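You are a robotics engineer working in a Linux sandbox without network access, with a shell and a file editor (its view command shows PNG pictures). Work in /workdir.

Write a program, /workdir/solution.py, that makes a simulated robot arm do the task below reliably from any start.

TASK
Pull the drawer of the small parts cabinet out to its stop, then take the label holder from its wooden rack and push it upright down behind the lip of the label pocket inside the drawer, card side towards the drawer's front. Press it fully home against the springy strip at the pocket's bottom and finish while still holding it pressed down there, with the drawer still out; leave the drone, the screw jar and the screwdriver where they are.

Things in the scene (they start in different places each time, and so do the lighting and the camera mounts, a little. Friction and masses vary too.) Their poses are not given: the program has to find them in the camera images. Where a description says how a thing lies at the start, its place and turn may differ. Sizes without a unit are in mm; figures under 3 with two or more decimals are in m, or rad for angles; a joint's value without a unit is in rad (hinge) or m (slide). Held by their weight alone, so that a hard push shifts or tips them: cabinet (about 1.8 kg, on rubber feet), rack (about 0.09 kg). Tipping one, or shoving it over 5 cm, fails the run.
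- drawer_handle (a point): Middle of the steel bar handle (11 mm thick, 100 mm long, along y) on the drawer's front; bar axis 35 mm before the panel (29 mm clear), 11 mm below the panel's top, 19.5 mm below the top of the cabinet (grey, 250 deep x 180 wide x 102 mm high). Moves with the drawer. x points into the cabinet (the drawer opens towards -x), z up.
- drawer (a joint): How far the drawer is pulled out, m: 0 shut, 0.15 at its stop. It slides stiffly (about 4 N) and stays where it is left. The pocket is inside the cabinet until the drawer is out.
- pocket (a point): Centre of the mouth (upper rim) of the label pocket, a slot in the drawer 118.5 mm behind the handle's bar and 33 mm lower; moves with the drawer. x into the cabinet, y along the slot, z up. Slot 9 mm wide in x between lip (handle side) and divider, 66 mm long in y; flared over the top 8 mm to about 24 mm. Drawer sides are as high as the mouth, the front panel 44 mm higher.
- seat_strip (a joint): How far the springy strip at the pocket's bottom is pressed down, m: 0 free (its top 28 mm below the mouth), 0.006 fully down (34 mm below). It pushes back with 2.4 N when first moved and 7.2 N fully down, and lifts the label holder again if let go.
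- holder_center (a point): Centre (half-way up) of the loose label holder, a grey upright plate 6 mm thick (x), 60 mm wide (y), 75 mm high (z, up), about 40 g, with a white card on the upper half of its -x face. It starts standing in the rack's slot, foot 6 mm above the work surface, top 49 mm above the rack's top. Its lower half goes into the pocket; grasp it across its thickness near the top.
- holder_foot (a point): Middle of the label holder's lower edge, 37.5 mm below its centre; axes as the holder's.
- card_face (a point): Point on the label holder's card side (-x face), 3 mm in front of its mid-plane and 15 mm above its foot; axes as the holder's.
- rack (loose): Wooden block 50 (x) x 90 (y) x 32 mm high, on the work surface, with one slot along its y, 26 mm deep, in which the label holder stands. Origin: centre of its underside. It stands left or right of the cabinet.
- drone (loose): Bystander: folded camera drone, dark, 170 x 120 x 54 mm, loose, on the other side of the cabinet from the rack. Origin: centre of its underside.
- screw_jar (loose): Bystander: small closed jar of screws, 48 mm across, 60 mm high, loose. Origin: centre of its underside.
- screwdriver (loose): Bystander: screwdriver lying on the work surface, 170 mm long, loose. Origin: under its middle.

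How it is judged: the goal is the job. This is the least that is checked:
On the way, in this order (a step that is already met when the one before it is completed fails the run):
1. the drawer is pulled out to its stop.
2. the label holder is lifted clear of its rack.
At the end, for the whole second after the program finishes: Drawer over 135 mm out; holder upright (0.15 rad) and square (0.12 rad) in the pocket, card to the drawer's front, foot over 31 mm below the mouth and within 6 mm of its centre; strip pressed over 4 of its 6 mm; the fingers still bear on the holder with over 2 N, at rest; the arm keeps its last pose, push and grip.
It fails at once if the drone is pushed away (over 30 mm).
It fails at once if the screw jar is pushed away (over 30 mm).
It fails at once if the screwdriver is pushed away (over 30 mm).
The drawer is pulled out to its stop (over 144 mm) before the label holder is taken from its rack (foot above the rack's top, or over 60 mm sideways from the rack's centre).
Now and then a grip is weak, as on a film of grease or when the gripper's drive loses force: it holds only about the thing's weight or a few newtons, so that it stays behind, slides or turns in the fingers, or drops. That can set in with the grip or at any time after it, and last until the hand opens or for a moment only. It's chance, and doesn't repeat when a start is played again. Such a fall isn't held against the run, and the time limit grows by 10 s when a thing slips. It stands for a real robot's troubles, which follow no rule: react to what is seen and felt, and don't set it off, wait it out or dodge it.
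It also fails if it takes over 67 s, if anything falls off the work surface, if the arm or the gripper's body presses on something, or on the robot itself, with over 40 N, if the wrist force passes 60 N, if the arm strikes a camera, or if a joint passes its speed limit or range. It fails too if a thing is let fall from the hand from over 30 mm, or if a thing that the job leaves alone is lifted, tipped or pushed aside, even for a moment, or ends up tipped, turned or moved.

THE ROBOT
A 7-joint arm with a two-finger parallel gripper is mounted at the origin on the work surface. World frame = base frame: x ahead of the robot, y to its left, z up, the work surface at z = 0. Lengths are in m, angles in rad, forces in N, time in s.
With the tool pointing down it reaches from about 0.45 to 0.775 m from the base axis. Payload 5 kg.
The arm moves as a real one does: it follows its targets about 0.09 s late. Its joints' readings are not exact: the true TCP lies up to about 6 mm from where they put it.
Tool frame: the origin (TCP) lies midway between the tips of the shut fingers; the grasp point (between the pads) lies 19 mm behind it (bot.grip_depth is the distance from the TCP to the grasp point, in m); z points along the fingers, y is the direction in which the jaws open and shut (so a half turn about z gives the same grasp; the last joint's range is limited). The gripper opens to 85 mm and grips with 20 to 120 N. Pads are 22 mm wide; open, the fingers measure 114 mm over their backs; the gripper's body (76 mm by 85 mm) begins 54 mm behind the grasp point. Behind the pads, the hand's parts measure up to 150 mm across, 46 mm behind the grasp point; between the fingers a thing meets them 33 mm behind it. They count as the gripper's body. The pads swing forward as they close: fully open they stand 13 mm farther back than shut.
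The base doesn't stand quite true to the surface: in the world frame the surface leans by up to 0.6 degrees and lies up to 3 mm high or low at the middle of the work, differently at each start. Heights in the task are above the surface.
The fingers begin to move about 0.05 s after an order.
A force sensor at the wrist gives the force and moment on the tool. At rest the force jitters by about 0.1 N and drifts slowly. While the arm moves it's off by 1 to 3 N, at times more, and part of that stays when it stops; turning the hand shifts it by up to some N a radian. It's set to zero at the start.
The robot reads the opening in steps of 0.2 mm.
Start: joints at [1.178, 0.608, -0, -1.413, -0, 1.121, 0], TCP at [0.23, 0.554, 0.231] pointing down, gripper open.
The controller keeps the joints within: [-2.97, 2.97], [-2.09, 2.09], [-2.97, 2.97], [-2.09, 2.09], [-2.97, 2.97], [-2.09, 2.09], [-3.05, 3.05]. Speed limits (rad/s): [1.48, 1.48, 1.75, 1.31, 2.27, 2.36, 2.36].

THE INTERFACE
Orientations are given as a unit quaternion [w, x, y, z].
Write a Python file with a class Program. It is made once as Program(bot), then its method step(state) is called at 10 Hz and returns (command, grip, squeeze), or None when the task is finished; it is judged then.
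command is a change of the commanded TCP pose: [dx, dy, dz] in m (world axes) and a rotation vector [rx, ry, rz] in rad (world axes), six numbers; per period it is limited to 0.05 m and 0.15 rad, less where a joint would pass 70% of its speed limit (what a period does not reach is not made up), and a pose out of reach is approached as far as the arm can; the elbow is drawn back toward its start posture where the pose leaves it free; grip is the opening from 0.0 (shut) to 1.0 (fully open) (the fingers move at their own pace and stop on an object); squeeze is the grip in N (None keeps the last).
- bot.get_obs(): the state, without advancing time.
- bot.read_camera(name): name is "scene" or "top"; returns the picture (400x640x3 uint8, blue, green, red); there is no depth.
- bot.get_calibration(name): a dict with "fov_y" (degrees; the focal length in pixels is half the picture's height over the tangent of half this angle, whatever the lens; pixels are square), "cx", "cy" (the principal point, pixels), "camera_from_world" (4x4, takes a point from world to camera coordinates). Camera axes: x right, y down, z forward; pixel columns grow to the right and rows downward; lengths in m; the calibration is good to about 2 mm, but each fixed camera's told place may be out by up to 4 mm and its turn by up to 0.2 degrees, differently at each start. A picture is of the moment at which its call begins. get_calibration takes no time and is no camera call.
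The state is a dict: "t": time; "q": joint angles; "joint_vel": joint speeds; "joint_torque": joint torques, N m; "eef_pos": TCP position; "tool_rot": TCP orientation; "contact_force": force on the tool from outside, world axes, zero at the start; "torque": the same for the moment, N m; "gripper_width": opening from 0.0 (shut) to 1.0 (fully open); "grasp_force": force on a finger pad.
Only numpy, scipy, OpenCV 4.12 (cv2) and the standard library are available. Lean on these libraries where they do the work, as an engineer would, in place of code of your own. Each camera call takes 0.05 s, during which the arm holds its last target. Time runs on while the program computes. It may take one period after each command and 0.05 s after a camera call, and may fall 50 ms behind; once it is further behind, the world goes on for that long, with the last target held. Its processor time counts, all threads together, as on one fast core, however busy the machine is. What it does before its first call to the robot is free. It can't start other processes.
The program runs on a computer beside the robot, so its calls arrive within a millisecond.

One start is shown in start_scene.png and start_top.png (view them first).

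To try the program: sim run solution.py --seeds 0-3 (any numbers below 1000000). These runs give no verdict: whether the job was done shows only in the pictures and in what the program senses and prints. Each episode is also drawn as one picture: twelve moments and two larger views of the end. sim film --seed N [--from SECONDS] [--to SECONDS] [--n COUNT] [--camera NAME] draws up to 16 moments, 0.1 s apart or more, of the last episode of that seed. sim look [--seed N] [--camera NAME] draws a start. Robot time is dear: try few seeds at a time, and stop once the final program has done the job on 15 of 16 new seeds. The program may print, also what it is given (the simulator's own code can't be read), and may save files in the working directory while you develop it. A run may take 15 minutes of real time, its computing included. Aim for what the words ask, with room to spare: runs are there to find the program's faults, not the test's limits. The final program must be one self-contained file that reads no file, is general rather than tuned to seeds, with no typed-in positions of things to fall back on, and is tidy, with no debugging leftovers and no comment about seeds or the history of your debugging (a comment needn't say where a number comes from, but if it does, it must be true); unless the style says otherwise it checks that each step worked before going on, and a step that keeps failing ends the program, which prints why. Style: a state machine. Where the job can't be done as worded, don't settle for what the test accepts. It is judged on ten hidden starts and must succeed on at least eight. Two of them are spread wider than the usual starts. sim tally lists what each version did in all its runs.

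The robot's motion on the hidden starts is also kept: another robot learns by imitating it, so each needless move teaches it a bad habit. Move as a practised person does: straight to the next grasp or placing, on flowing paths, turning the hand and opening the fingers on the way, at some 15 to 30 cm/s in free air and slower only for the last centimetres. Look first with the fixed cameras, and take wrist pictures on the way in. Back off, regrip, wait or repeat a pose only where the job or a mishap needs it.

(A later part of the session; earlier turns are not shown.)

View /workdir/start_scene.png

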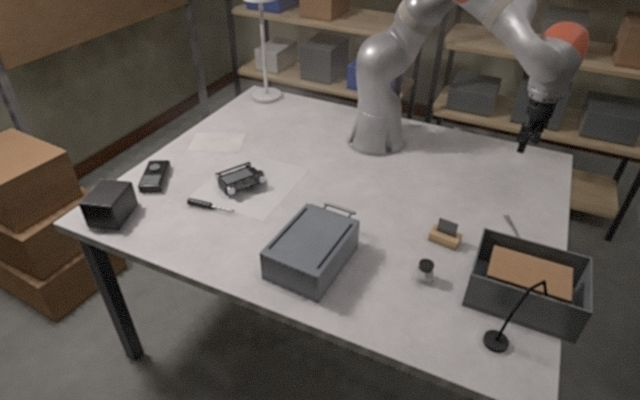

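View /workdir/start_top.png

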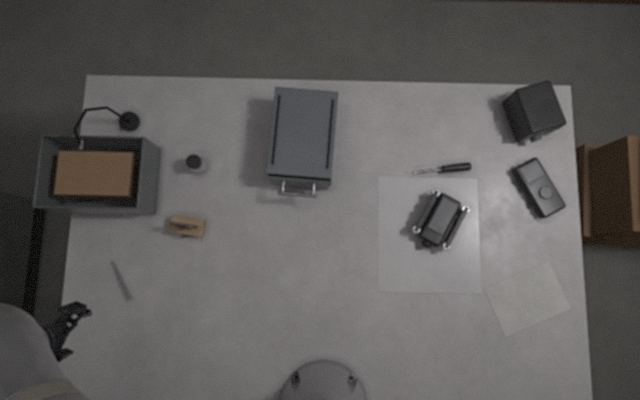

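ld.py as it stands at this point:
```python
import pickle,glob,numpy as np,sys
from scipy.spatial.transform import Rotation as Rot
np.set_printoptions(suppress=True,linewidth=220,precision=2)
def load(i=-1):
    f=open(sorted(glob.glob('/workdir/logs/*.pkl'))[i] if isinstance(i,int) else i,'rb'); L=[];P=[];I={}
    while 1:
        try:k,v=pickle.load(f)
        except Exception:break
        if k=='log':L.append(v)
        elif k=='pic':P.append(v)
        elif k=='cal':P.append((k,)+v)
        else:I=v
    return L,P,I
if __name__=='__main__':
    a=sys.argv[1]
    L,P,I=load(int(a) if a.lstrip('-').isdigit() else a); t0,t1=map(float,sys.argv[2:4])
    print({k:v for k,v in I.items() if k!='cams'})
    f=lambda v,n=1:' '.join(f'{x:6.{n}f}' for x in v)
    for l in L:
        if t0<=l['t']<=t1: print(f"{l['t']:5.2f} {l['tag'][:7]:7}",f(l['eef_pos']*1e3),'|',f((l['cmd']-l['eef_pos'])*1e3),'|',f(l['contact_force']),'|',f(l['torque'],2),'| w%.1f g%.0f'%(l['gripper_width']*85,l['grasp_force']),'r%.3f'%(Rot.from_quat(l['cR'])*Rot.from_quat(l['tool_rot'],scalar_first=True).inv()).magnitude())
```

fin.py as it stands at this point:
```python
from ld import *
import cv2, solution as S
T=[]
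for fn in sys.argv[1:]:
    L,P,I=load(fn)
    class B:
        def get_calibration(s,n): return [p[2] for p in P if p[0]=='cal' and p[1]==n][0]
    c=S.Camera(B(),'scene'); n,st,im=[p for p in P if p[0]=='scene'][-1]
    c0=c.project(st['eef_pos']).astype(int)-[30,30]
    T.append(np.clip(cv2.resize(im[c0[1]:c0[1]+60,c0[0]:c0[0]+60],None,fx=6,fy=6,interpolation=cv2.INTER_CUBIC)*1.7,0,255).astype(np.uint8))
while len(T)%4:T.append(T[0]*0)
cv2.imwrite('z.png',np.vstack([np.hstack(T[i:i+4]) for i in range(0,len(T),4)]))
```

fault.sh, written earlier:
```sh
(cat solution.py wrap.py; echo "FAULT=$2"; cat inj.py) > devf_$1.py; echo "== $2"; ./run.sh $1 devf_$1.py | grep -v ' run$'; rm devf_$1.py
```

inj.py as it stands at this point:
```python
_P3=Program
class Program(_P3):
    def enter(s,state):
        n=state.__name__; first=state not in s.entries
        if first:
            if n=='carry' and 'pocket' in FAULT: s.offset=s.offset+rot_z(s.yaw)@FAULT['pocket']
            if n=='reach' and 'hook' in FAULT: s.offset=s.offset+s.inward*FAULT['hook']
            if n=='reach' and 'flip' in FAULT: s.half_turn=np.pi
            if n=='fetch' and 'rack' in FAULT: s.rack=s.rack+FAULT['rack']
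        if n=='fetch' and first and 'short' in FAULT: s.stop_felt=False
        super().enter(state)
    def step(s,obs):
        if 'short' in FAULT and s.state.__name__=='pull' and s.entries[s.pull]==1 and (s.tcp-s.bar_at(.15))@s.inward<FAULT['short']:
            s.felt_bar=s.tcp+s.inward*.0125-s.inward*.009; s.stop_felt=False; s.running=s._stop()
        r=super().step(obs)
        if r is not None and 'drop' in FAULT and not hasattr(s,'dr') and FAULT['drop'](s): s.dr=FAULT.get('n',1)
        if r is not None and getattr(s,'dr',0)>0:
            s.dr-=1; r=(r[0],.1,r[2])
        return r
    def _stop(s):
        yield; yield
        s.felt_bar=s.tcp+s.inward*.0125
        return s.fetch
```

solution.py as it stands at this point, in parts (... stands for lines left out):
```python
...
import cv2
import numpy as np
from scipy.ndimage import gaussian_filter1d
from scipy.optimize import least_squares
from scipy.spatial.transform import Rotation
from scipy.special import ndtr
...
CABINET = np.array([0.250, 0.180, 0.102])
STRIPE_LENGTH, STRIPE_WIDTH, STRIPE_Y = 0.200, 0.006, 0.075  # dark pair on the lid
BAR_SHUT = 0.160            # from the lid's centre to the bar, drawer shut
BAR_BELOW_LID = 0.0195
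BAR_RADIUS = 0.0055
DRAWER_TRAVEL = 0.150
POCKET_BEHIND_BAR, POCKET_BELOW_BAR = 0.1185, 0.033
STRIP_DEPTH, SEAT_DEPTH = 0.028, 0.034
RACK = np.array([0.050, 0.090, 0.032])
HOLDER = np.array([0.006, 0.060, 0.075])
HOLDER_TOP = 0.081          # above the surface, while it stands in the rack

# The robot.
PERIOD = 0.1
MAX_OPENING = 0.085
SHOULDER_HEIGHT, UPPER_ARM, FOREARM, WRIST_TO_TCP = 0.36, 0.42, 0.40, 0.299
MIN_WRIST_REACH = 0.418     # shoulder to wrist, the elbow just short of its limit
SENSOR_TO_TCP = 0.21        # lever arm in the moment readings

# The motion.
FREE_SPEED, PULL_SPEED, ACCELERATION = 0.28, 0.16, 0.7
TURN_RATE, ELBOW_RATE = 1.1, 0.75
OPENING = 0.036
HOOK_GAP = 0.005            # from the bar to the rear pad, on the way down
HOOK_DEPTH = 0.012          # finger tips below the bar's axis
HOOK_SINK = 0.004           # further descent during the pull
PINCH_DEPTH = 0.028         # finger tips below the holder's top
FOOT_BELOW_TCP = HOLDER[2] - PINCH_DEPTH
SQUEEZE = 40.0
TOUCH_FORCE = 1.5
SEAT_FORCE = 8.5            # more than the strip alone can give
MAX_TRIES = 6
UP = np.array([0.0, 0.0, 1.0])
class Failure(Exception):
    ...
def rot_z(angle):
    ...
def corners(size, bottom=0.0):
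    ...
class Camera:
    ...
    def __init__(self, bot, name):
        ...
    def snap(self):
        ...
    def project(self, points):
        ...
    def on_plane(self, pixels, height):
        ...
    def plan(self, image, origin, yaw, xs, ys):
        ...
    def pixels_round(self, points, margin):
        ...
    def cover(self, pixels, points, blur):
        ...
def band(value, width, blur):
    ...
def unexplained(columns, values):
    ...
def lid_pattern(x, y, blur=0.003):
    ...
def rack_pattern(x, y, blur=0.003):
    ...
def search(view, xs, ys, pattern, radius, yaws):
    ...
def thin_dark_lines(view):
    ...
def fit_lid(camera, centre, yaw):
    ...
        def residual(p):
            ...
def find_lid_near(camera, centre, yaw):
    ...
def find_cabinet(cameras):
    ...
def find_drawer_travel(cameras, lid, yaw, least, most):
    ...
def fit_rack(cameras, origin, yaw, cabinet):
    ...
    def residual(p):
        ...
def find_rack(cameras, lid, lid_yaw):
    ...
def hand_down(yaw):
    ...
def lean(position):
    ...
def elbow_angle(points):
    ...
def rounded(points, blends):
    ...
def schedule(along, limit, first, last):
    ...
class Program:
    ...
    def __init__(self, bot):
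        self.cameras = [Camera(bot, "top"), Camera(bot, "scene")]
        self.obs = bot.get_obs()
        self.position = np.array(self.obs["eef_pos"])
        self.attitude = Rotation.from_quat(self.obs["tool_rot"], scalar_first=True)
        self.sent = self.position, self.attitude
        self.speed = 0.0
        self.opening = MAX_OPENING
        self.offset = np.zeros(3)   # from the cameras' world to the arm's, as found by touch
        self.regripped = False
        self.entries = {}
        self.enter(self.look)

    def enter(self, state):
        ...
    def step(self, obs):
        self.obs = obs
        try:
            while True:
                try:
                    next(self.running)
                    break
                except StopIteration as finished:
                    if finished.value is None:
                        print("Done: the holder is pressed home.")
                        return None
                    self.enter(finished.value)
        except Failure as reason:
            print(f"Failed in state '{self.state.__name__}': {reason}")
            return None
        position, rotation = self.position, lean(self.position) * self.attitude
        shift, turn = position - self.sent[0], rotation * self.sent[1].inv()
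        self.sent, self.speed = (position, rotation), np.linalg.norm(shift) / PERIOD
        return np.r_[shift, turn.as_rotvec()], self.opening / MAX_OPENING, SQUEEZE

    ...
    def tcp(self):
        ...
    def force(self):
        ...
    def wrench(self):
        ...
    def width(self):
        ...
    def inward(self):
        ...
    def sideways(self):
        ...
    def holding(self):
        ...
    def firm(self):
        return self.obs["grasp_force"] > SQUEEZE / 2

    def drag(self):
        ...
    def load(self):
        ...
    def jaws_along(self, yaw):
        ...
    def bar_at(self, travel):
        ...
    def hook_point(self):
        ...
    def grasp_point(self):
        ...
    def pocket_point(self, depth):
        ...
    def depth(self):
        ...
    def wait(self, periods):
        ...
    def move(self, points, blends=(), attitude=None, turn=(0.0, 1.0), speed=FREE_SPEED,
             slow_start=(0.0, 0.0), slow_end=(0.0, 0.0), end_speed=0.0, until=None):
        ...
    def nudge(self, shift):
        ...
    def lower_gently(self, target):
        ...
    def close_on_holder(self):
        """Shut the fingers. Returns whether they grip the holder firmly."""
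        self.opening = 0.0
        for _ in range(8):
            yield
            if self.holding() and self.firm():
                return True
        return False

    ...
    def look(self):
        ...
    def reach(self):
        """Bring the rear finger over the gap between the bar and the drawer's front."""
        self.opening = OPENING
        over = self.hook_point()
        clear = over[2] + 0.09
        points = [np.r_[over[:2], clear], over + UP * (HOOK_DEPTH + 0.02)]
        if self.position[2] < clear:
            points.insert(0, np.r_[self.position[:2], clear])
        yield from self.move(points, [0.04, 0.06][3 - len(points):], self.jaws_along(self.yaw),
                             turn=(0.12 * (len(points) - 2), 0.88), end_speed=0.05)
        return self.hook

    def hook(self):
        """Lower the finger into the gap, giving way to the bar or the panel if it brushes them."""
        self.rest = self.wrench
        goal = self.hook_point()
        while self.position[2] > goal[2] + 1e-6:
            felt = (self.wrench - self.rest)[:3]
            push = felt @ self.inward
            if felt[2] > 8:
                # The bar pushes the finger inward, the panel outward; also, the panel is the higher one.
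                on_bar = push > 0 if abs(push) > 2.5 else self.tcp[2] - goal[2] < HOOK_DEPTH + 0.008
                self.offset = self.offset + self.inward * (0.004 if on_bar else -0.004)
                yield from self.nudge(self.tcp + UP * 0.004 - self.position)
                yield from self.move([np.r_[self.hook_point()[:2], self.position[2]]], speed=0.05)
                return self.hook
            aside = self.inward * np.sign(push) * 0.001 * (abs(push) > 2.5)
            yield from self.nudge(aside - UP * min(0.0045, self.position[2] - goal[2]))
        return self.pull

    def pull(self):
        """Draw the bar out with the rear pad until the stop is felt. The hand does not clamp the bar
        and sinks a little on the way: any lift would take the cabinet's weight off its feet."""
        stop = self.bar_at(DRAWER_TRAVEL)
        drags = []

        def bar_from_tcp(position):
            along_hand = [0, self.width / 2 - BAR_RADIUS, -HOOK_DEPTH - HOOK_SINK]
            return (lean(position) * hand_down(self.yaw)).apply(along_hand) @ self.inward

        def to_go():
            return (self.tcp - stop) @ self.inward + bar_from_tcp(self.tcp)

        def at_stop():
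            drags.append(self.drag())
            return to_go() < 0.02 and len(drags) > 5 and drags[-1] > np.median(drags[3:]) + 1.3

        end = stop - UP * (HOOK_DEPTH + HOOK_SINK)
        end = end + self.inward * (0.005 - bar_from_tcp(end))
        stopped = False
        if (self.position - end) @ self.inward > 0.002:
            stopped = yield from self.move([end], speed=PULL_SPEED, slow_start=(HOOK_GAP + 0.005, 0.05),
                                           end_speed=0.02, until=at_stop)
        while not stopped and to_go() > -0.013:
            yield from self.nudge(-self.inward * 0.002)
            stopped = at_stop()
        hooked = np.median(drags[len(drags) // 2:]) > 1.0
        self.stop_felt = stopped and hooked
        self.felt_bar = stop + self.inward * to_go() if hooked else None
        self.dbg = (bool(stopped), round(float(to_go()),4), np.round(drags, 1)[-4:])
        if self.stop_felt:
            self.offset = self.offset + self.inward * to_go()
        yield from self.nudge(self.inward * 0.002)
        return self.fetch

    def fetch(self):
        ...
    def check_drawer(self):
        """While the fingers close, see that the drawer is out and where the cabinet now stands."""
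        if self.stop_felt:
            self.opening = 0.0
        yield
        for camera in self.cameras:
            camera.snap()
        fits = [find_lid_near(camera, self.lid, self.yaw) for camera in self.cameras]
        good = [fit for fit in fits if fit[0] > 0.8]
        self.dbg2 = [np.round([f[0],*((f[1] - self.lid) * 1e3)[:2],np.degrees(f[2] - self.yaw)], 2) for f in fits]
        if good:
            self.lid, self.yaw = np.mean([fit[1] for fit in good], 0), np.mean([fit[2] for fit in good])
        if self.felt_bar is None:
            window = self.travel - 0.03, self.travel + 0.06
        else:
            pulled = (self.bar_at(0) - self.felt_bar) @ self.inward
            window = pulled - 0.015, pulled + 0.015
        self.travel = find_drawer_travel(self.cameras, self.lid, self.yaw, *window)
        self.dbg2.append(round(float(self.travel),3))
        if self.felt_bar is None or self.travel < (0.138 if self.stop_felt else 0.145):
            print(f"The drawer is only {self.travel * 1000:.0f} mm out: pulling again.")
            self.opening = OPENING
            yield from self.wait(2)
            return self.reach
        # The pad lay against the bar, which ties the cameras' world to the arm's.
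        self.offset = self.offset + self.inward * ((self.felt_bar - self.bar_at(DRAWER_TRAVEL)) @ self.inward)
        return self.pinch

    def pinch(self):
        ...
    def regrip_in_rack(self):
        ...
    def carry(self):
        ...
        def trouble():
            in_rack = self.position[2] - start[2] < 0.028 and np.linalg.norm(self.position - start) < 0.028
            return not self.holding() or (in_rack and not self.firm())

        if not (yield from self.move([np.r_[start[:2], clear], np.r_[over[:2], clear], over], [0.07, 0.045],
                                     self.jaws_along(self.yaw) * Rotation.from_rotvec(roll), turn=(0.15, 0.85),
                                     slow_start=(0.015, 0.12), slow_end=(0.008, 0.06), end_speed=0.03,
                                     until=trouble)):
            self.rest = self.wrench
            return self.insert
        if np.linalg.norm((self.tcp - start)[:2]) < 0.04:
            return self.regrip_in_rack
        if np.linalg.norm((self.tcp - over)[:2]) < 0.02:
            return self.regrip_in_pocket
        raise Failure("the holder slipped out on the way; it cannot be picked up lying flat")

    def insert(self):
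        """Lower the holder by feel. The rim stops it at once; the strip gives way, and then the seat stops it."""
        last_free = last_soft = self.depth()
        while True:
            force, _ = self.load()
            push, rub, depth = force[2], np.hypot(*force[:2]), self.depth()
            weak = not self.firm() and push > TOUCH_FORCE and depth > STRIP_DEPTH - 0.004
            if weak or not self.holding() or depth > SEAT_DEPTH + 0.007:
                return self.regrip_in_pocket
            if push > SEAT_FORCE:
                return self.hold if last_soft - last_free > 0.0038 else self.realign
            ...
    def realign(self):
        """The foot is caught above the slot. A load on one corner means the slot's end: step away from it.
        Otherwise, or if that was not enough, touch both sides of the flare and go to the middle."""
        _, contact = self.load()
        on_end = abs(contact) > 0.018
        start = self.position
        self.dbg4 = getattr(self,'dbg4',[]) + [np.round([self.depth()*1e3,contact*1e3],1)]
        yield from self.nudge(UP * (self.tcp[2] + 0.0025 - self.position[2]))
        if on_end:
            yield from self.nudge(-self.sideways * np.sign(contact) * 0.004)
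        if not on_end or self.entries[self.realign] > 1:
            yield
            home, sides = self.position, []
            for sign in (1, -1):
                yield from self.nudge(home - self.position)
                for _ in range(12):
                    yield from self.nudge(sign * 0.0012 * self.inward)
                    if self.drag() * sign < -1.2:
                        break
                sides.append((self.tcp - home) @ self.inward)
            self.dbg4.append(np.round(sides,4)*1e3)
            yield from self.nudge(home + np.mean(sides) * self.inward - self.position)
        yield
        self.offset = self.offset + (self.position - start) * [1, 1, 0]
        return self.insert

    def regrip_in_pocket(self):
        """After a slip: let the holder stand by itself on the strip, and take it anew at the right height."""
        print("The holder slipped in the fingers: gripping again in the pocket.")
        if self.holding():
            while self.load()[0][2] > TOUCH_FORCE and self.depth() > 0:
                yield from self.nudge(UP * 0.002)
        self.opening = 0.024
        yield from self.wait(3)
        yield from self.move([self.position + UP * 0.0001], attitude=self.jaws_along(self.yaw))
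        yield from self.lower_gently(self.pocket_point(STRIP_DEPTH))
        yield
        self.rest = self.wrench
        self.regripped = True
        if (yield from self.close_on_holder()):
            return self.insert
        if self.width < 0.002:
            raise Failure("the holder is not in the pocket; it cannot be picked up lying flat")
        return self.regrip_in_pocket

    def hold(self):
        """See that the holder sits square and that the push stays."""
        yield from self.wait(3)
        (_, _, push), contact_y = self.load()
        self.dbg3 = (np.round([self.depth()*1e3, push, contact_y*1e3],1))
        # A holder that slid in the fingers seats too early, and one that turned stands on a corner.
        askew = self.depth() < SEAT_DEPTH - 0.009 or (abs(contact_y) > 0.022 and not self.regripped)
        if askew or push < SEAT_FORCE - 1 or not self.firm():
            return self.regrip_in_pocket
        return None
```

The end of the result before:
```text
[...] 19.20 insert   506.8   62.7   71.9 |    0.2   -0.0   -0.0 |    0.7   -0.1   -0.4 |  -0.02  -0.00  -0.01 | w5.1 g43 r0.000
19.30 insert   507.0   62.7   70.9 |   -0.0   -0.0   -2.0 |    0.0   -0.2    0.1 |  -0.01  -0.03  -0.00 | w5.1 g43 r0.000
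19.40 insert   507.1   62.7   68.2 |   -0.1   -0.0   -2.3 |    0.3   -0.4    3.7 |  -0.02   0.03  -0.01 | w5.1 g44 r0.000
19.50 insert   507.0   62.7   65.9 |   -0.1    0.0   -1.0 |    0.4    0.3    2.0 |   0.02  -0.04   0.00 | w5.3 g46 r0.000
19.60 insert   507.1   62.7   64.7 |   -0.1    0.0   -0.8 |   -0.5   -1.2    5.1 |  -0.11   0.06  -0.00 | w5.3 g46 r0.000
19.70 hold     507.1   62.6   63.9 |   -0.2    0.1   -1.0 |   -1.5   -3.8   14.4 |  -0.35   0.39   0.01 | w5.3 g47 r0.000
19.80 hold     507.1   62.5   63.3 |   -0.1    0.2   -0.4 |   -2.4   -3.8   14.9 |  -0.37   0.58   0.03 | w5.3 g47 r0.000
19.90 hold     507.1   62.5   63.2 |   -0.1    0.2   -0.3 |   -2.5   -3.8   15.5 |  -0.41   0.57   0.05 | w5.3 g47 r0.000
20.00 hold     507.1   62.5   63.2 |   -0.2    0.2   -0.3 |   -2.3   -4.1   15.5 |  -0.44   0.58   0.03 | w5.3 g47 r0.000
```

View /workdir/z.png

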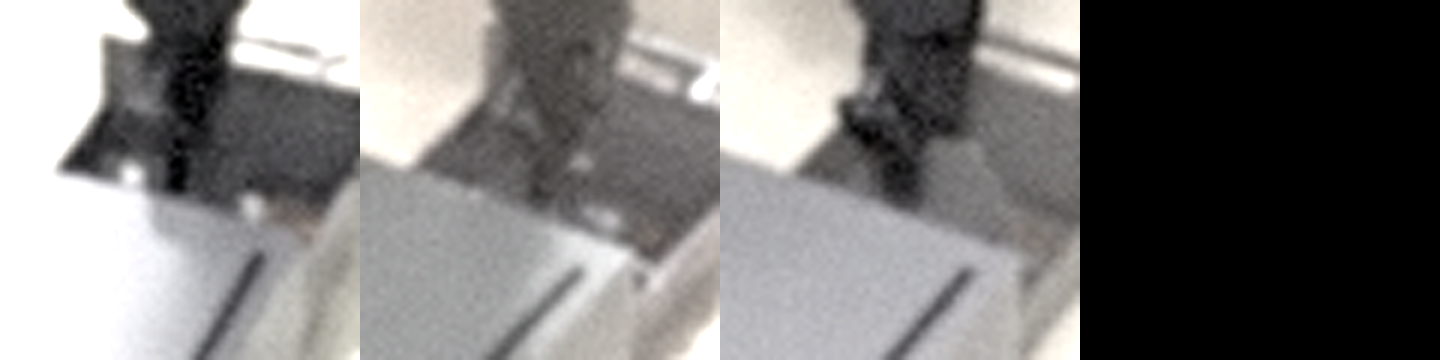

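```bash
cd /workdir; python3 - <<'EOF'
s=open('solution.py').read()
s=s.replace('''            felt = (self.wrench - self.rest)[:3]
            push = felt @ self.inward
            if felt[2] > 8:
''','''            (along, _, push), _ = self.load()
            height = self.tcp[2] - goal[2] - HOOK_DEPTH
            if push > 8:
''').replace("on_bar = push > 0 if abs(push) > 2.5 else self.tcp[2] - goal[2] < HOOK_DEPTH + 0.008","on_bar = along > 0 if abs(along) > 2.5 else height < 0.006")
s=s.replace('''            aside = self.inward * np.sign(push) * 0.001 * (abs(push) > 2.5)
            yield from self.nudge(aside - UP * min(0.0045, self.position[2] - goal[2]))
''','''            if abs(self.drag()) > 1.0:
                aside, down = self.inward * np.sign(self.drag()) * 0.0015, 0.0005
            else:
                aside, down = 0.0, 0.003 if height > 0.004 else 0.005
            yield from self.nudge(aside - UP * min(down, self.position[2] - goal[2]))
''')
s=s.replace("over + UP * (HOOK_DEPTH + 0.02)]","over + UP * (HOOK_DEPTH + 0.017)]").replace("0.88), end_speed=0.05)","0.88), end_speed=0.035)")
s=s.replace("self.offset = self.offset + (self.position - start) * [1, 1, 0]","self.trim = self.trim + (self.position - start) * [1, 1, 0]")
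s=s.replace("        self.regripped = False\n","").replace("        self.regripped = True\n","")
s=s.replace("(abs(contact_y) > 0.022 and not self.regripped)","abs(contact_y) > 0.022")
s=s.replace("        start = self.position\n        self.dbg4","        self.dbg4").replace("        self.trim = self.trim + (self.position - start) * [1, 1, 0]\n","")
open('solution.py','w').write(s)
s=open('inj.py').read()
s=s.replace("and s.entries[s.pull]==1 and","and not hasattr(s,'sh') and").replace("s.stop_felt=False; s.running=s._stop()","s.stop_felt=False; s.sh=1; s.running=s._stop()")
open('inj.py','w').write(s)
EOF
./fault.sh 23 "{'drop':lambda s:s.state.__name__=='carry' and s.tcp[2]>.06,'n':2,'hook':-.009}" > o1 & ./fault.sh 20 "{'pocket':[0,-.005,0],'hook':.011}" >o2 & ./fault.sh 21 "{'drop':lambda s:s.state.__name__=='carry' and s.depth()>-.025 and abs((s.tcp-s.pocket_point(0))[1])<.02,'n':4}" > o3 &  ./fault.sh 22 "{'short':.06}" > o4; wait; cat o1 o2 o3 o4
```

```text
== {'drop':lambda s:s.state.__name__=='carry' and s.tcp[2]>.06,'n':2,'hook':-.009}
seed 23: stopped at 10.62 s: the force at the wrist passed 60 N (10.62 s, 0.1 s of it while the program computed)
  peaks : {'wrist_N': 64.89, 'joint_speed': 0.49}
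    /workdir/logs/1799221131_14691.pkl
== {'pocket':[0,-.005,0],'hook':.011}
seed 20: ran (15.5 s, 0.1 s of it while the program computed)
  peaks : {'wrist_N': 55.07, 'joint_speed': 0.47}
    /workdir/logs/1799221131_14693.pkl
    Done: the holder is pressed home.
    look@0.0 reach@0.0 hook@2.8 hook@3.5 hook@4.1 pull@4.7 fetch@6.8 check_drawer@9.2 pinch@9.3 carry@9.5 insert@11.9 hold@13.8 | weak []
    offset [-2.0465 -5.0112  0.    ] (True, -0.0056, ([4.8, 4.8, 4.8, 9.4])) [([ 0.89, -0.08, -0.02,  0.17]), ([ 0.87, -0.98, -0.08, -0.19]), 0.142] [37.6 13.5  5.7]
== {'drop':lambda s:s.state.__name__=='carry' and s.depth()>-.025 and abs((s.tcp-s.pocket_point(0))[1])<.02,'n':4}
seed 21: ran (19.1 s, 0.1 s of it while the program computed)
  peaks : {'wrist_N': 15.32, 'joint_speed': 0.47}
    /workdir/logs/1799221131_14692.pkl
    The holder slipped in the fingers: gripping again in the pocket.
    Done: the holder is pressed home.
    look@0.0 reach@0.0 hook@2.8 pull@3.7 fetch@5.6 check_drawer@7.5 pinch@7.6 carry@7.8 insert@9.8 realign@10.2 insert@10.5 hold@10.9 regrip_in_pocket@11.2 insert@13.0 realign@13.1 insert@14.2 realign@14.5 insert@15.4 realign@15.9 insert@16.8 hold@17.4 | weak ['9.8:0']
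    offset [-3.1852  0.468   0.    ] (True, -0.0041, ([4.2, 4.4, 4.3, 8.3])) [([ 0.96, -0.58,  0.11, -0.2 ]), ([ 0.97, -1.1 ,  0.1 ,  0.12]), 0.15] [35.4 11.4  5.7] [([ 3.7, 31.1]), ([28.9, 35.2]), ([ 1.5, -1.5]), ([32.2, 31.4]), ([ 0.4, -0.1]), ([33.5, 23.1]), ([0.4, 0. ])]
== {'short':.06}
seed 22: ran (19.3 s, 0.1 s of it while the program computed)
  peaks : {'wrist_N': 15.27, 'joint_speed': 0.55}
    /workdir/logs/1799221131_14697.pkl
    The drawer is only 113 mm out: pulling again.
    Done: the holder is pressed home.
    look@0.0 reach@0.0 hook@3.3 pull@4.2 fetch@5.3 check_drawer@7.3 reach@7.7 hook@9.6 pull@10.5 fetch@11.6 check_drawer@13.6 pinch@13.7 carry@13.9 insert@15.9 hold@17.6 | weak []
    offset [0.0065 0.0008 0.    ] (True, -0.0003, ([4.2, 4.3, 4.2, 6.5])) [([ 0.98, -0.14,  0.03, -0.08]), ([ 0.97, -0.55,  0.04,  0.22]), 0.15] [35.  15.5 -4.9]
```

```bash
cd /workdir; python3 ld.py logs/1799221131_14691.pkl 2.9 11 | cut -c1-150|awk 'NR<22||NR>48'; python3 ld.py logs/1799221131_14693.pkl 2.7 4.8 | cut -c1-150; python3 fin.py logs/1799221131_1469{2,3,7}.pkl; sim film --seed 23 --from 8 --to 10.6 --n 12
```

View /workdir/z.png

```text
{'offset': array([-0.03,  0.  ,  0.  ]), 'lid': array([0.77, 0.09, 0.1 ]), 'yaw': np.float64(-0.1417181455310917), 'travel': np.float64(0.019000000000
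 2.90 hook     574.3  117.3  100.2 |    0.1    0.0   -2.6 |   -0.2    0.2   -0.8 |   0.00  -0.00  -0.02 | w35.9 g0 r0.000
 3.00 hook     574.4  117.3   96.9 |    0.0    0.0   -2.3 |    0.0    0.5   -0.0 |  -0.01   0.01  -0.01 | w35.9 g0 r0.000
 3.10 hook     574.4  117.3   93.9 |    0.0    0.0   -2.3 |    0.1    0.2    0.5 |  -0.01   0.01  -0.01 | w35.9 g0 r0.000
 3.20 hook     574.6  117.4   91.2 |   -0.2   -0.0   -2.6 |   -5.2   -0.3   26.1 |  -0.25   0.54  -0.06 | w35.9 g10 r0.000
 3.30 hook     574.9  117.3   91.8 |   -0.3    0.0    3.4 |   -2.4   -1.2   12.1 |  -0.29   0.23  -0.04 | w35.9 g5 r0.001
 3.40 hook     573.8  117.5   94.8 |   -2.1    0.2    0.4 |    0.1    0.7    0.7 |  -0.00  -0.01  -0.04 | w35.9 g0 r0.000
 3.50 hook     571.6  117.8   95.2 |   -1.2    0.1   -0.0 |    0.1    0.6    0.3 |  -0.01  -0.01  -0.03 | w35.9 g0 r0.000
 3.60 hook     570.7  117.8   94.3 |   -0.2    0.1   -2.1 |   -0.6    0.2    0.5 |  -0.00   0.01  -0.02 | w35.9 g0 r0.000
 3.70 hook     570.8  117.9   92.0 |   -0.4   -0.0   -2.8 |   -5.6   -2.2   39.6 |  -0.68   0.27  -0.07 | w35.9 g20 r0.001
 3.80 hook     571.3  117.9   92.5 |   -0.4    0.1    3.5 |    4.7   -2.1   11.8 |  -0.60  -1.31  -0.06 | w36.1 g6 r0.002
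 3.90 hook     570.0  118.1   95.6 |   -2.2    0.2    0.5 |    0.1    0.1    0.6 |   0.02  -0.02   0.00 | w35.9 g0 r0.000
 4.00 hook     567.7  118.3   96.0 |   -1.2    0.1   -0.0 |   -0.5    0.5    0.1 |  -0.01   0.00  -0.02 | w35.9 g0 r0.000
 4.10 hook     566.7  118.4   95.1 |   -0.2    0.0   -2.1 |   -0.5    0.7    0.6 |  -0.01   0.01  -0.02 | w35.9 g0 r0.000
 4.20 hook     566.6  118.5   92.4 |   -0.1   -0.0   -2.4 |   -3.0    0.2   17.1 |  -0.16   0.27  -0.03 | w35.9 g9 r0.000
 4.30 hook     566.8  118.5   92.9 |   -0.3    0.0    3.5 |    0.5   -0.7    3.5 |  -0.20  -0.20  -0.04 | w35.9 g2 r0.001
 4.40 hook     565.8  118.6   96.0 |   -2.0    0.2    0.5 |    0.1    0.3    0.5 |  -0.02  -0.03   0.00 | w35.9 g0 r0.000
 4.50 hook     563.7  118.9   96.4 |   -1.2    0.1   -0.0 |   -0.1    0.7    0.1 |  -0.02  -0.00  -0.03 | w35.9 g0 r0.000
 4.60 hook     562.7  119.0   95.5 |   -0.2    0.0   -2.1 |    0.4    0.9    0.5 |  -0.02   0.02  -0.03 | w35.9 g0 r0.000
 4.70 hook     562.6  119.0   92.7 |   -0.0    0.0   -2.3 |   -0.2    0.3    0.0 |   0.00   0.01  -0.00 | w35.9 g0 r0.000
 4.80 hook     562.5  119.0   89.7 |   -0.0   -0.0   -2.3 |   -0.3    0.8    0.1 |  -0.01   0.02  -0.03 | w35.9 g0 r0.000
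 7.60 pull     420.6  139.3   67.6 |   -1.5    0.2   -0.0 |    0.2    0.2   -0.2 |  -0.00  -0.02  -0.01 | w35.9 g0 r0.000
 7.70 pull     418.6  139.6   67.6 |   -1.5    0.2   -0.0 |    0.3    0.6    0.3 |  -0.01   0.02  -0.00 | w35.9 g0 r0.000
 7.80 pull     416.6  139.8   67.6 |   -1.5    0.2   -0.0 |    0.2    0.2   -0.1 |   0.01  -0.01   0.00 | w35.9 g0 r0.000
 7.90 pull     414.6  140.1   67.6 |   -1.5    0.2   -0.0 |   -0.2    0.3    0.4 |   0.00  -0.01  -0.02 | w35.9 g0 r0.000
 8.00 pull     412.6  140.4   67.6 |   -1.5    0.2   -0.0 |    0.1    0.5    0.0 |   0.02  -0.00  -0.01 | w35.9 g0 r0.000
 8.10 pull     410.7  140.7   67.6 |   -1.5    0.2   -0.0 |    0.0    0.5   -0.4 |   0.00   0.00  -0.02 | w35.9 g0 r0.000
 8.20 pull     408.7  141.0   67.6 |   -1.5    0.2   -0.0 |   -0.1    0.8   -0.1 |  -0.01  -0.01  -0.02 | w35.9 g0 r0.000
 8.30 pull     406.7  141.3   67.6 |   -1.5    0.2   -0.0 |   -0.2    0.6    0.1 |  -0.01  -0.01   0.00 | w35.9 g0 r0.000
 8.40 fetch    405.9  141.3   67.6 |    1.2   -0.1   -0.0 |   -0.6    0.4    0.1 |  -0.02   0.02   0.01 | w35.9 g0 r0.000
 8.50 fetch    407.0  141.2   69.3 |    0.4   -0.0    3.6 |    1.0    0.8   -0.7 |  -0.01  -0.01  -0.03 | w35.9 g0 r0.000
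 8.60 fetch    407.4  141.1   76.2 |    0.5   -0.0    8.6 |   -0.4   -0.1   -1.2 |  -0.02  -0.01  -0.02 | w35.9 g0 r0.001
 8.70 fetch    408.0  141.0   89.8 |    0.7   -0.2   13.8 |   -0.3    0.3   -1.5 |  -0.01  -0.02  -0.02 | w35.9 g0 r0.001
 8.80 fetch    409.9  138.3  109.2 |    2.6   -5.7   17.4 |   -0.8    0.7   -1.2 |   0.06  -0.00  -0.02 | w35.9 g0 r0.003
 8.90 fetch    415.2  126.4  128.2 |    5.6  -16.6    9.5 |   -0.0    2.7    1.9 |   0.11   0.03  -0.02 | w35.9 g0 r0.023
 9.00 fetch    423.6  103.7  136.9 |    6.2  -19.9    1.2 |    1.4    0.7    0.9 |   0.04  -0.02  -0.02 | w35.9 g0 r0.032
 9.10 fetch    432.3   78.1  138.1 |    6.5  -20.1    0.0 |    0.5   -0.2    1.2 |   0.01   0.00  -0.02 | w35.9 g0 r0.039
 9.20 fetch    441.1   52.2  138.1 |    6.5  -20.1   -0.0 |    0.2    1.0    0.8 |   0.02  -0.02  -0.02 | w35.9 g0 r0.045
 9.30 fetch    450.1   26.3  138.1 |    6.6  -20.1   -0.0 |    0.3   -0.2    0.7 |  -0.01  -0.00  -0.00 | w35.9 g0 r0.048
 9.40 fetch    459.0    0.5  138.1 |    6.6  -20.1    0.0 |    0.2    0.3   -0.4 |  -0.01  -0.02  -0.03 | w35.9 g0 r0.051
 9.50 fetch    467.9  -25.4  138.1 |    6.6  -20.1   -0.0 |   -0.7    0.4   -0.1 |  -0.01  -0.02  -0.03 | w35.9 g0 r0.052
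 9.60 fetch    476.9  -51.3  138.1 |    6.6  -20.1   -0.0 |   -0.5    2.1   -1.2 |   0.01  -0.00  -0.02 | w35.9 g0 r0.052
 9.70 fetch    485.8  -77.2  138.1 |    6.6  -20.1   -0.0 |   -0.6    1.9   -0.5 |  -0.01  -0.01  -0.03 | w35.9 g0 r0.051
 9.80 fetch    494.8 -103.0  138.1 |    6.6  -20.1   -0.0 |    0.3    0.3   -0.1 |  -0.02  -0.01  -0.02 | w35.9 g0 r0.049
 9.90 fetch    503.7 -128.9  138.1 |    6.6  -20.1   -0.0 |   -1.2    0.6    0.9 |   0.00   0.00  -0.03 | w35.9 g0 r0.045
10.00 fetch    512.7 -154.8  138.1 |    6.6  -20.1   -0.0 |   -0.5    0.6   -0.4 |  -0.00  -0.02  -0.02 | w35.9 g0 r0.040
10.10 fetch    521.6 -180.7  138.1 |    6.6  -20.1   -0.0 |    0.9    1.0   -0.0 |  -0.00  -0.02  -0.05 | w35.9 g0 r0.034
10.20 fetch    530.6 -206.6  138.1 |    6.5  -20.0   -0.0 |   -0.2    0.6    0.3 |   0.01  -0.02  -0.02 | w35.9 g0 r0.027
10.30 fetch    539.5 -232.4  136.4 |    6.3  -19.3   -3.9 |   -0.3    0.4    0.7 |  -0.02  -0.03  -0.02 | w35.9 g0 r0.005
10.40 fetch    547.3 -254.7  126.7 |    3.8  -12.4  -14.8 |    0.4   -0.5    2.3 |  -0.08  -0.04  -0.01 | w35.9 g0 r0.002
10.50 fetch    551.1 -266.9  107.0 |    0.9   -2.7  -16.4 |    0.1   -0.7    0.6 |  -0.10  -0.04  -0.04 | w35.9 g0 r0.001
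10.60 fetch    551.8 -269.3   87.6 |    0.2   -0.2  -11.9 |   -2.3    0.7   23.7 |   1.02  -0.11   0.07 | w36.1 g17 r0.000
{'offset': array([-0.  , -0.01,  0.  ]), 'lid': array([0.67, 0.05, 0.1 ]), 'yaw': np.float64(0.005219144666924738), 'travel': np.float64(0.14247065491
 2.70 reach    512.0   54.8  117.9 |    0.9   -1.5  -10.9 |    0.7   -0.4    0.0 |  -0.04  -0.03   0.01 | w35.9 g0 r0.001
 2.80 hook     512.7   53.3  105.9 |    0.3   -0.2   -5.8 |   -0.2    0.7   -0.5 |  -0.01  -0.00   0.01 | w35.9 g0 r0.001
 2.90 hook     512.9   53.2   99.7 |    0.1    0.0   -2.6 |    0.1    0.3   -0.1 |  -0.00  -0.01   0.01 | w35.9 g0 r0.000
 3.00 hook     513.0   53.2   96.4 |    0.0    0.0   -2.3 |   -0.1   -0.2    0.8 |  -0.01  -0.00   0.00 | w35.9 g0 r0.000
 3.10 hook     512.9   53.2   93.4 |    0.1    0.0   -2.3 |   -1.8    0.2    2.2 |   0.00   0.29  -0.01 | w35.9 g1 r0.000
 3.20 hook     512.5   53.2   91.2 |   -1.0   -0.0   -0.6 |   -0.4    0.0   -0.2 |   0.00  -0.03  -0.00 | w35.9 g0 r0.000
 3.30 hook     511.7   53.2   89.7 |   -0.2   -0.0   -2.1 |   -0.9   -0.4   10.8 |  -0.05  -0.19   0.00 | w35.9 g6 r0.000
 3.40 hook     511.8   53.2   90.2 |   -0.1   -0.0    3.5 |   -0.2   -0.2   -0.9 |  -0.02  -0.00   0.00 | w35.9 g0 r0.000
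 3.50 hook     510.9   53.2   93.2 |   -1.9   -0.0    0.5 |   -0.1   -0.4    0.9 |   0.00  -0.01  -0.00 | w35.9 g0 r0.000
 3.60 hook     509.4   53.2   92.8 |   -0.3   -0.0   -2.1 |   -0.0   -0.0    0.7 |   0.01   0.02  -0.00 | w35.9 g0 r0.000
 3.70 hook     509.1   53.2   90.0 |   -0.1   -0.0   -2.3 |    0.0   -0.1    0.6 |   0.00   0.01   0.02 | w35.9 g0 r0.000
 3.80 hook     509.9   53.2   87.8 |   -0.9   -0.1   -3.1 |   -4.7   -1.3   54.5 |  -0.26  -0.64  -0.03 | w36.1 g27 r0.002
 3.90 hook     510.6   53.2   88.5 |   -0.7   -0.0    3.4 |    1.0   -1.1   18.7 |  -0.18  -0.94  -0.03 | w36.1 g10 r0.003
 4.00 hook     508.9   53.2   91.4 |   -2.3   -0.0    0.5 |    0.2    0.1    0.5 |  -0.00  -0.01  -0.00 | w35.9 g0 r0.001
 4.10 hook     506.4   53.1   91.8 |   -1.4   -0.0    0.0 |   -0.2   -0.1   -0.2 |   0.00   0.02  -0.01 | w35.9 g0 r0.000
 4.20 hook     505.3   53.1   90.9 |   -0.2   -0.0   -2.1 |   -0.2   -0.3    0.5 |  -0.00   0.01  -0.01 | w35.9 g0 r0.000
 4.30 hook     505.1   53.1   88.1 |   -0.0   -0.0   -2.3 |   -0.0    0.0    0.1 |   0.01  -0.00  -0.01 | w35.9 g0 r0.000
 4.40 hook     505.0   53.1   85.1 |   -0.0   -0.0   -2.3 |    0.1    0.0    0.6 |   0.01  -0.03   0.01 | w35.9 g0 r0.000
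 4.50 hook     505.1   53.1   81.5 |   -0.1   -0.0   -3.7 |   -0.0    0.0    0.6 |  -0.02  -0.01   0.01 | w35.9 g0 r0.000
 4.60 hook     505.0   53.1   76.7 |   -0.0   -0.0   -3.8 |    0.3    0.1   -0.2 |  -0.02  -0.02   0.00 | w35.9 g0 r0.000
 4.70 pull     505.0   53.1   72.7 |    0.1    0.0   -1.6 |   -0.0   -0.0    0.0 |   0.00  -0.02  -0.00 | w35.9 g0 r0.000
 4.80 pull     503.7   53.1   71.2 |   -2.5   -0.0   -0.2 |    1.0    0.7    0.4 |  -0.00  -0.06  -0.00 | w35.9 g0 r0.000
picture: /workdir/pics/part_2_23.png
```

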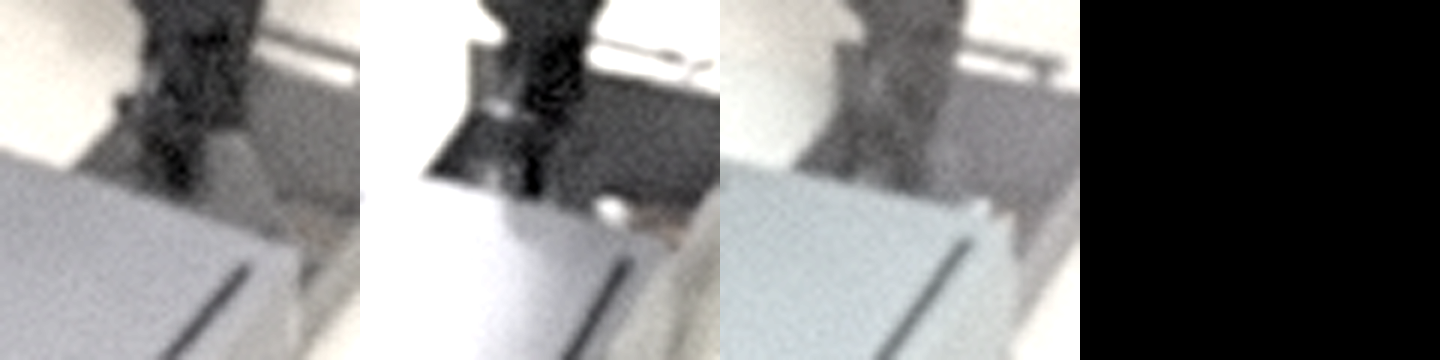

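```bash
cd /workdir; python3 - <<'EOF'
s=open('solution.py').read()
def rep(a,b):
    global s
    assert a in s,a
    s=s.replace(a,b)
rep("HOOK_GAP = 0.005 ","HOOK_GAP = 0.004 ")
rep("return self.obs[\"grasp_force\"] > SQUEEZE / 2","return self.obs[\"grasp_force\"] > 0.75 * SQUEEZE")
a=s.index("        self.rest = self.wrench\n        goal"); b=s.index("    def pull(self)")
s=s[:a]+'''        self.rest = self.wrench
        goal = self.hook_point()
        while self.position[2] > goal[2] + 1e-6:
            (along, _, push), _ = self.load()
            if push > 8:
                # The bar stops the finger's tip; the panel stops its back, farther from the hand's axis.
                on_bar = (self.drag() - along) * SENSOR_TO_TCP / push < OPENING / 2 + 0.0085
                self.travel += -0.005 if on_bar else 0.005
                yield from self.nudge(self.tcp + UP * 0.004 - self.position)
                yield from self.move([np.r_[self.hook_point()[:2], self.position[2]]], speed=0.05)
                return self.hook
            left = self.position[2] - goal[2]
            if abs(self.drag()) > 1.0:
                aside, down = self.inward * np.sign(self.drag()) * 0.0015, 0.0005
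            else:
                aside, down = 0.0, 0.0025 if left > HOOK_DEPTH + 0.004 else 0.005
            yield from self.nudge(aside - UP * min(down, left))
        return self.pull

'''+s[b:]
rep("over + UP * (HOOK_DEPTH + 0.017)]","over + UP * (HOOK_DEPTH + 0.015)]")
rep("end_speed=0.035)","end_speed=0.03)")
rep('''        end = stop - UP * (HOOK_DEPTH + HOOK_SINK)
''','''        def missed():
            return len(drags) > 7 and max(drags[-4:]) < 1.0

        end = stop - UP * (HOOK_DEPTH + HOOK_SINK)
''')
a=s.index("        stopped = False\n"); b=s.index("        self.dbg = ")
s=s[:a]+'''        over = False
        if (self.position - end) @ self.inward > 0.002:
            over = yield from self.move([end], speed=PULL_SPEED, slow_start=(HOOK_GAP + 0.006, 0.05),
                                        end_speed=0.02, until=lambda: at_stop() or missed())
        while not over and to_go() > -0.013:
            yield from self.nudge(-self.inward * 0.002)
            over = at_stop() or missed()
        hooked = max(drags[-4:], default=0) > 1.0
        self.stop_felt = over and hooked
        self.felt_bar = stop + self.inward * to_go() if hooked else None
'''+s[b:]
rep("bool(stopped)","bool(over)")
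rep("self.offset = self.offset + self.inward * to_go()","self.offset = self.offset + self.inward * np.clip(to_go(), -0.008, 0.008)")
rep("(0.138 if self.stop_felt else 0.145)","(0.134 if self.stop_felt else 0.141)")
rep('''        for _ in range(8):
            yield
            if self.holding() and self.firm():
''','''        for _ in range(6):
            yield
            if self.holding() and self.firm():
                self.slipped = self.bumped = False
''')
rep("        self.entries = {}\n","        self.slipped = self.bumped = False  # since the holder was last gripped\n        self.entries = {}\n")
rep("        self.obs = obs\n        try:","        self.obs = obs\n        self.slipped |= not self.firm()\n        try:")
rep('''        on_end = abs(contact) > 0.018
''','''        on_end = abs(contact) > 0.018
        if on_end and self.depth() > STRIP_DEPTH - 0.002:
            return self.regrip_in_pocket if self.slipped else self.unwedge
        self.bumped = True
''')
rep('''    def regrip_in_pocket(self):''','''    def unwedge(self):
        """Let go, the holder came to lean with one corner on the strip and the other on the slot's end.
        Draw it out along its own length and turn it upright over the pocket."""
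        print("The holder leans in the pocket: setting it upright.")
        side = np.sign(self.load()[1])
        rise = STRIP_DEPTH - END_DEPTH
        leaning = Rotation.from_rotvec(self.inward * side * np.arcsin(rise / HOLDER[1]))
        mouth = self.pocket_point(FOOT_BELOW_TCP)
        foot = mouth + self.sideways * side * 0.005 - UP * (END_DEPTH + rise / 2)
        upright = mouth + UP * 0.004 + leaning.inv().apply(self.tcp - foot)
        yield from self.move([self.position + leaning.apply(UP * 0.03)], speed=0.06)
        yield from self.move([upright], attitude=leaning.inv() * self.attitude, speed=0.06)
        yield
        self.slipped = self.bumped = True
        self.rest = self.wrench
        return self.insert

    def regrip_in_pocket(self):''')
rep("STRIP_DEPTH, SEAT_DEPTH = 0.028, 0.034","END_DEPTH, STRIP_DEPTH, SEAT_DEPTH = 0.007, 0.028, 0.034  # slot's ends, free and pressed strip")
rep("        if askew or push","        if askew or (self.slipped and self.bumped) or push")
open('solution.py','w').write(s)
s=open('inj.py').read()
s=s.replace("s.offset=s.offset+s.inward*FAULT['hook']","s.travel-=FAULT['hook']")
open('inj.py','w').write(s)
EOF
./fault.sh 23 "{'drop':lambda s:s.state.__name__=='carry' and s.tcp[2]>.06,'n':2,'hook':-.009}" > o1 & ./fault.sh 24 "{'hook':-.024}" >o2 & ./fault.sh 21 "{'drop':lambda s:s.state.__name__=='carry' and s.depth()>-.025 and abs((s.tcp-s.pocket_point(0))[1])<.02,'n':4}" > o3 ; wait; cat o1 o2 o3;  python3 fin.py $(cat o1 o2 o3 | grep logs/)
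```

View /workdir/z.png

```text
== {'drop':lambda s:s.state.__name__=='carry' and s.tcp[2]>.06,'n':2,'hook':-.009}
seed 23: ran (13.91 s, 0.11 s of it while the program computed)
  peaks : {'wrist_N': 36.44, 'joint_speed': 0.47}
    /workdir/logs/1799221237_18790.pkl
    Weak grip at the rack: gripping again.
    Failed in state 'pinch': the holder is not in its rack; it cannot be picked up from anywhere else
    look@0.0 reach@0.0 hook@2.8 hook@3.5 pull@4.3 fetch@5.9 check_drawer@8.4 pinch@8.5 carry@8.7 regrip_in_rack@9.4 pinch@11.9 | weak ['9.1:0', '9.3:0', '9.4:0', '12.2:0', '12.3:0', '12.4:0', '12.5:0']
    offset [ 0.485  -0.0694  0.    ] (True, -0.0008, ([3.9, 4.1, 4.1, 9.1])) [([ 0.96, -1.13,  0.18, -0.01]), ([ 0.98, -1.35,  0.19, -0.01]), 0.149]
== {'hook':-.024}
seed 24: ran (20.92 s, 0.12 s of it while the program computed)
  peaks : {'wrist_N': 28.65, 'joint_speed': 0.5}
    /workdir/logs/1799221237_18788.pkl
    The drawer is only 12 mm out: pulling again.
    Weak grip at the rack: gripping again.
    Done: the holder is pressed home.
    look@0.0 reach@0.0 hook@2.8 hook@3.7 pull@4.1 fetch@5.0 check_drawer@6.8 reach@7.2 hook@8.9 pull@9.7 fetch@11.4 check_drawer@13.3 pinch@13.4 carry@13.6 regrip_in_rack@13.9 pinch@15.1 carry@15.4 insert@17.2 hold@19.2 | weak ['13.9:24', '14.0:23', '14.1:23', '14.2:23', '14.3:23', '14.4:23', '14.5:23', '14.6:23', '14.7:23']
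    offset [1.5641 0.0046 0.    ] (True, 0.0002, ([4.2, 4.4, 4.3, 8.1])) [([ 0.96, -1.4 ,  0.06,  0.06]), ([ 0.98, -1.38, -0.01, -0.03]), 0.147] [36.6 14.1  6.5]
== {'drop':lambda s:s.state.__name__=='carry' and s.depth()>-.025 and abs((s.tcp-s.pocket_point(0))[1])<.02,'n':4}
seed 21: ran (15.5 s, 0.1 s of it while the program computed)
  peaks : {'wrist_N': 14.28, 'joint_speed': 0.47}
    /workdir/logs/1799221237_18791.pkl
    The holder slipped in the fingers: gripping again in the pocket.
    Done: the holder is pressed home.
    look@0.0 reach@0.0 hook@2.8 pull@3.6 fetch@5.4 check_drawer@7.3 pinch@7.4 carry@7.6 insert@9.6 hold@10.5 regrip_in_pocket@10.8 insert@12.8 hold@13.8 | weak ['9.1:12', '9.2:4', '9.6:0']
    offset [-3.1487  0.4628  0.    ] (True, -0.0041, ([4.3, 4.3, 4.3, 8.3])) [([ 0.96, -0.78,  0.14, -0.19]), ([ 0.97, -0.98,  0.08,  0.13]), 0.15] [34.2 13.8  1.3]
```

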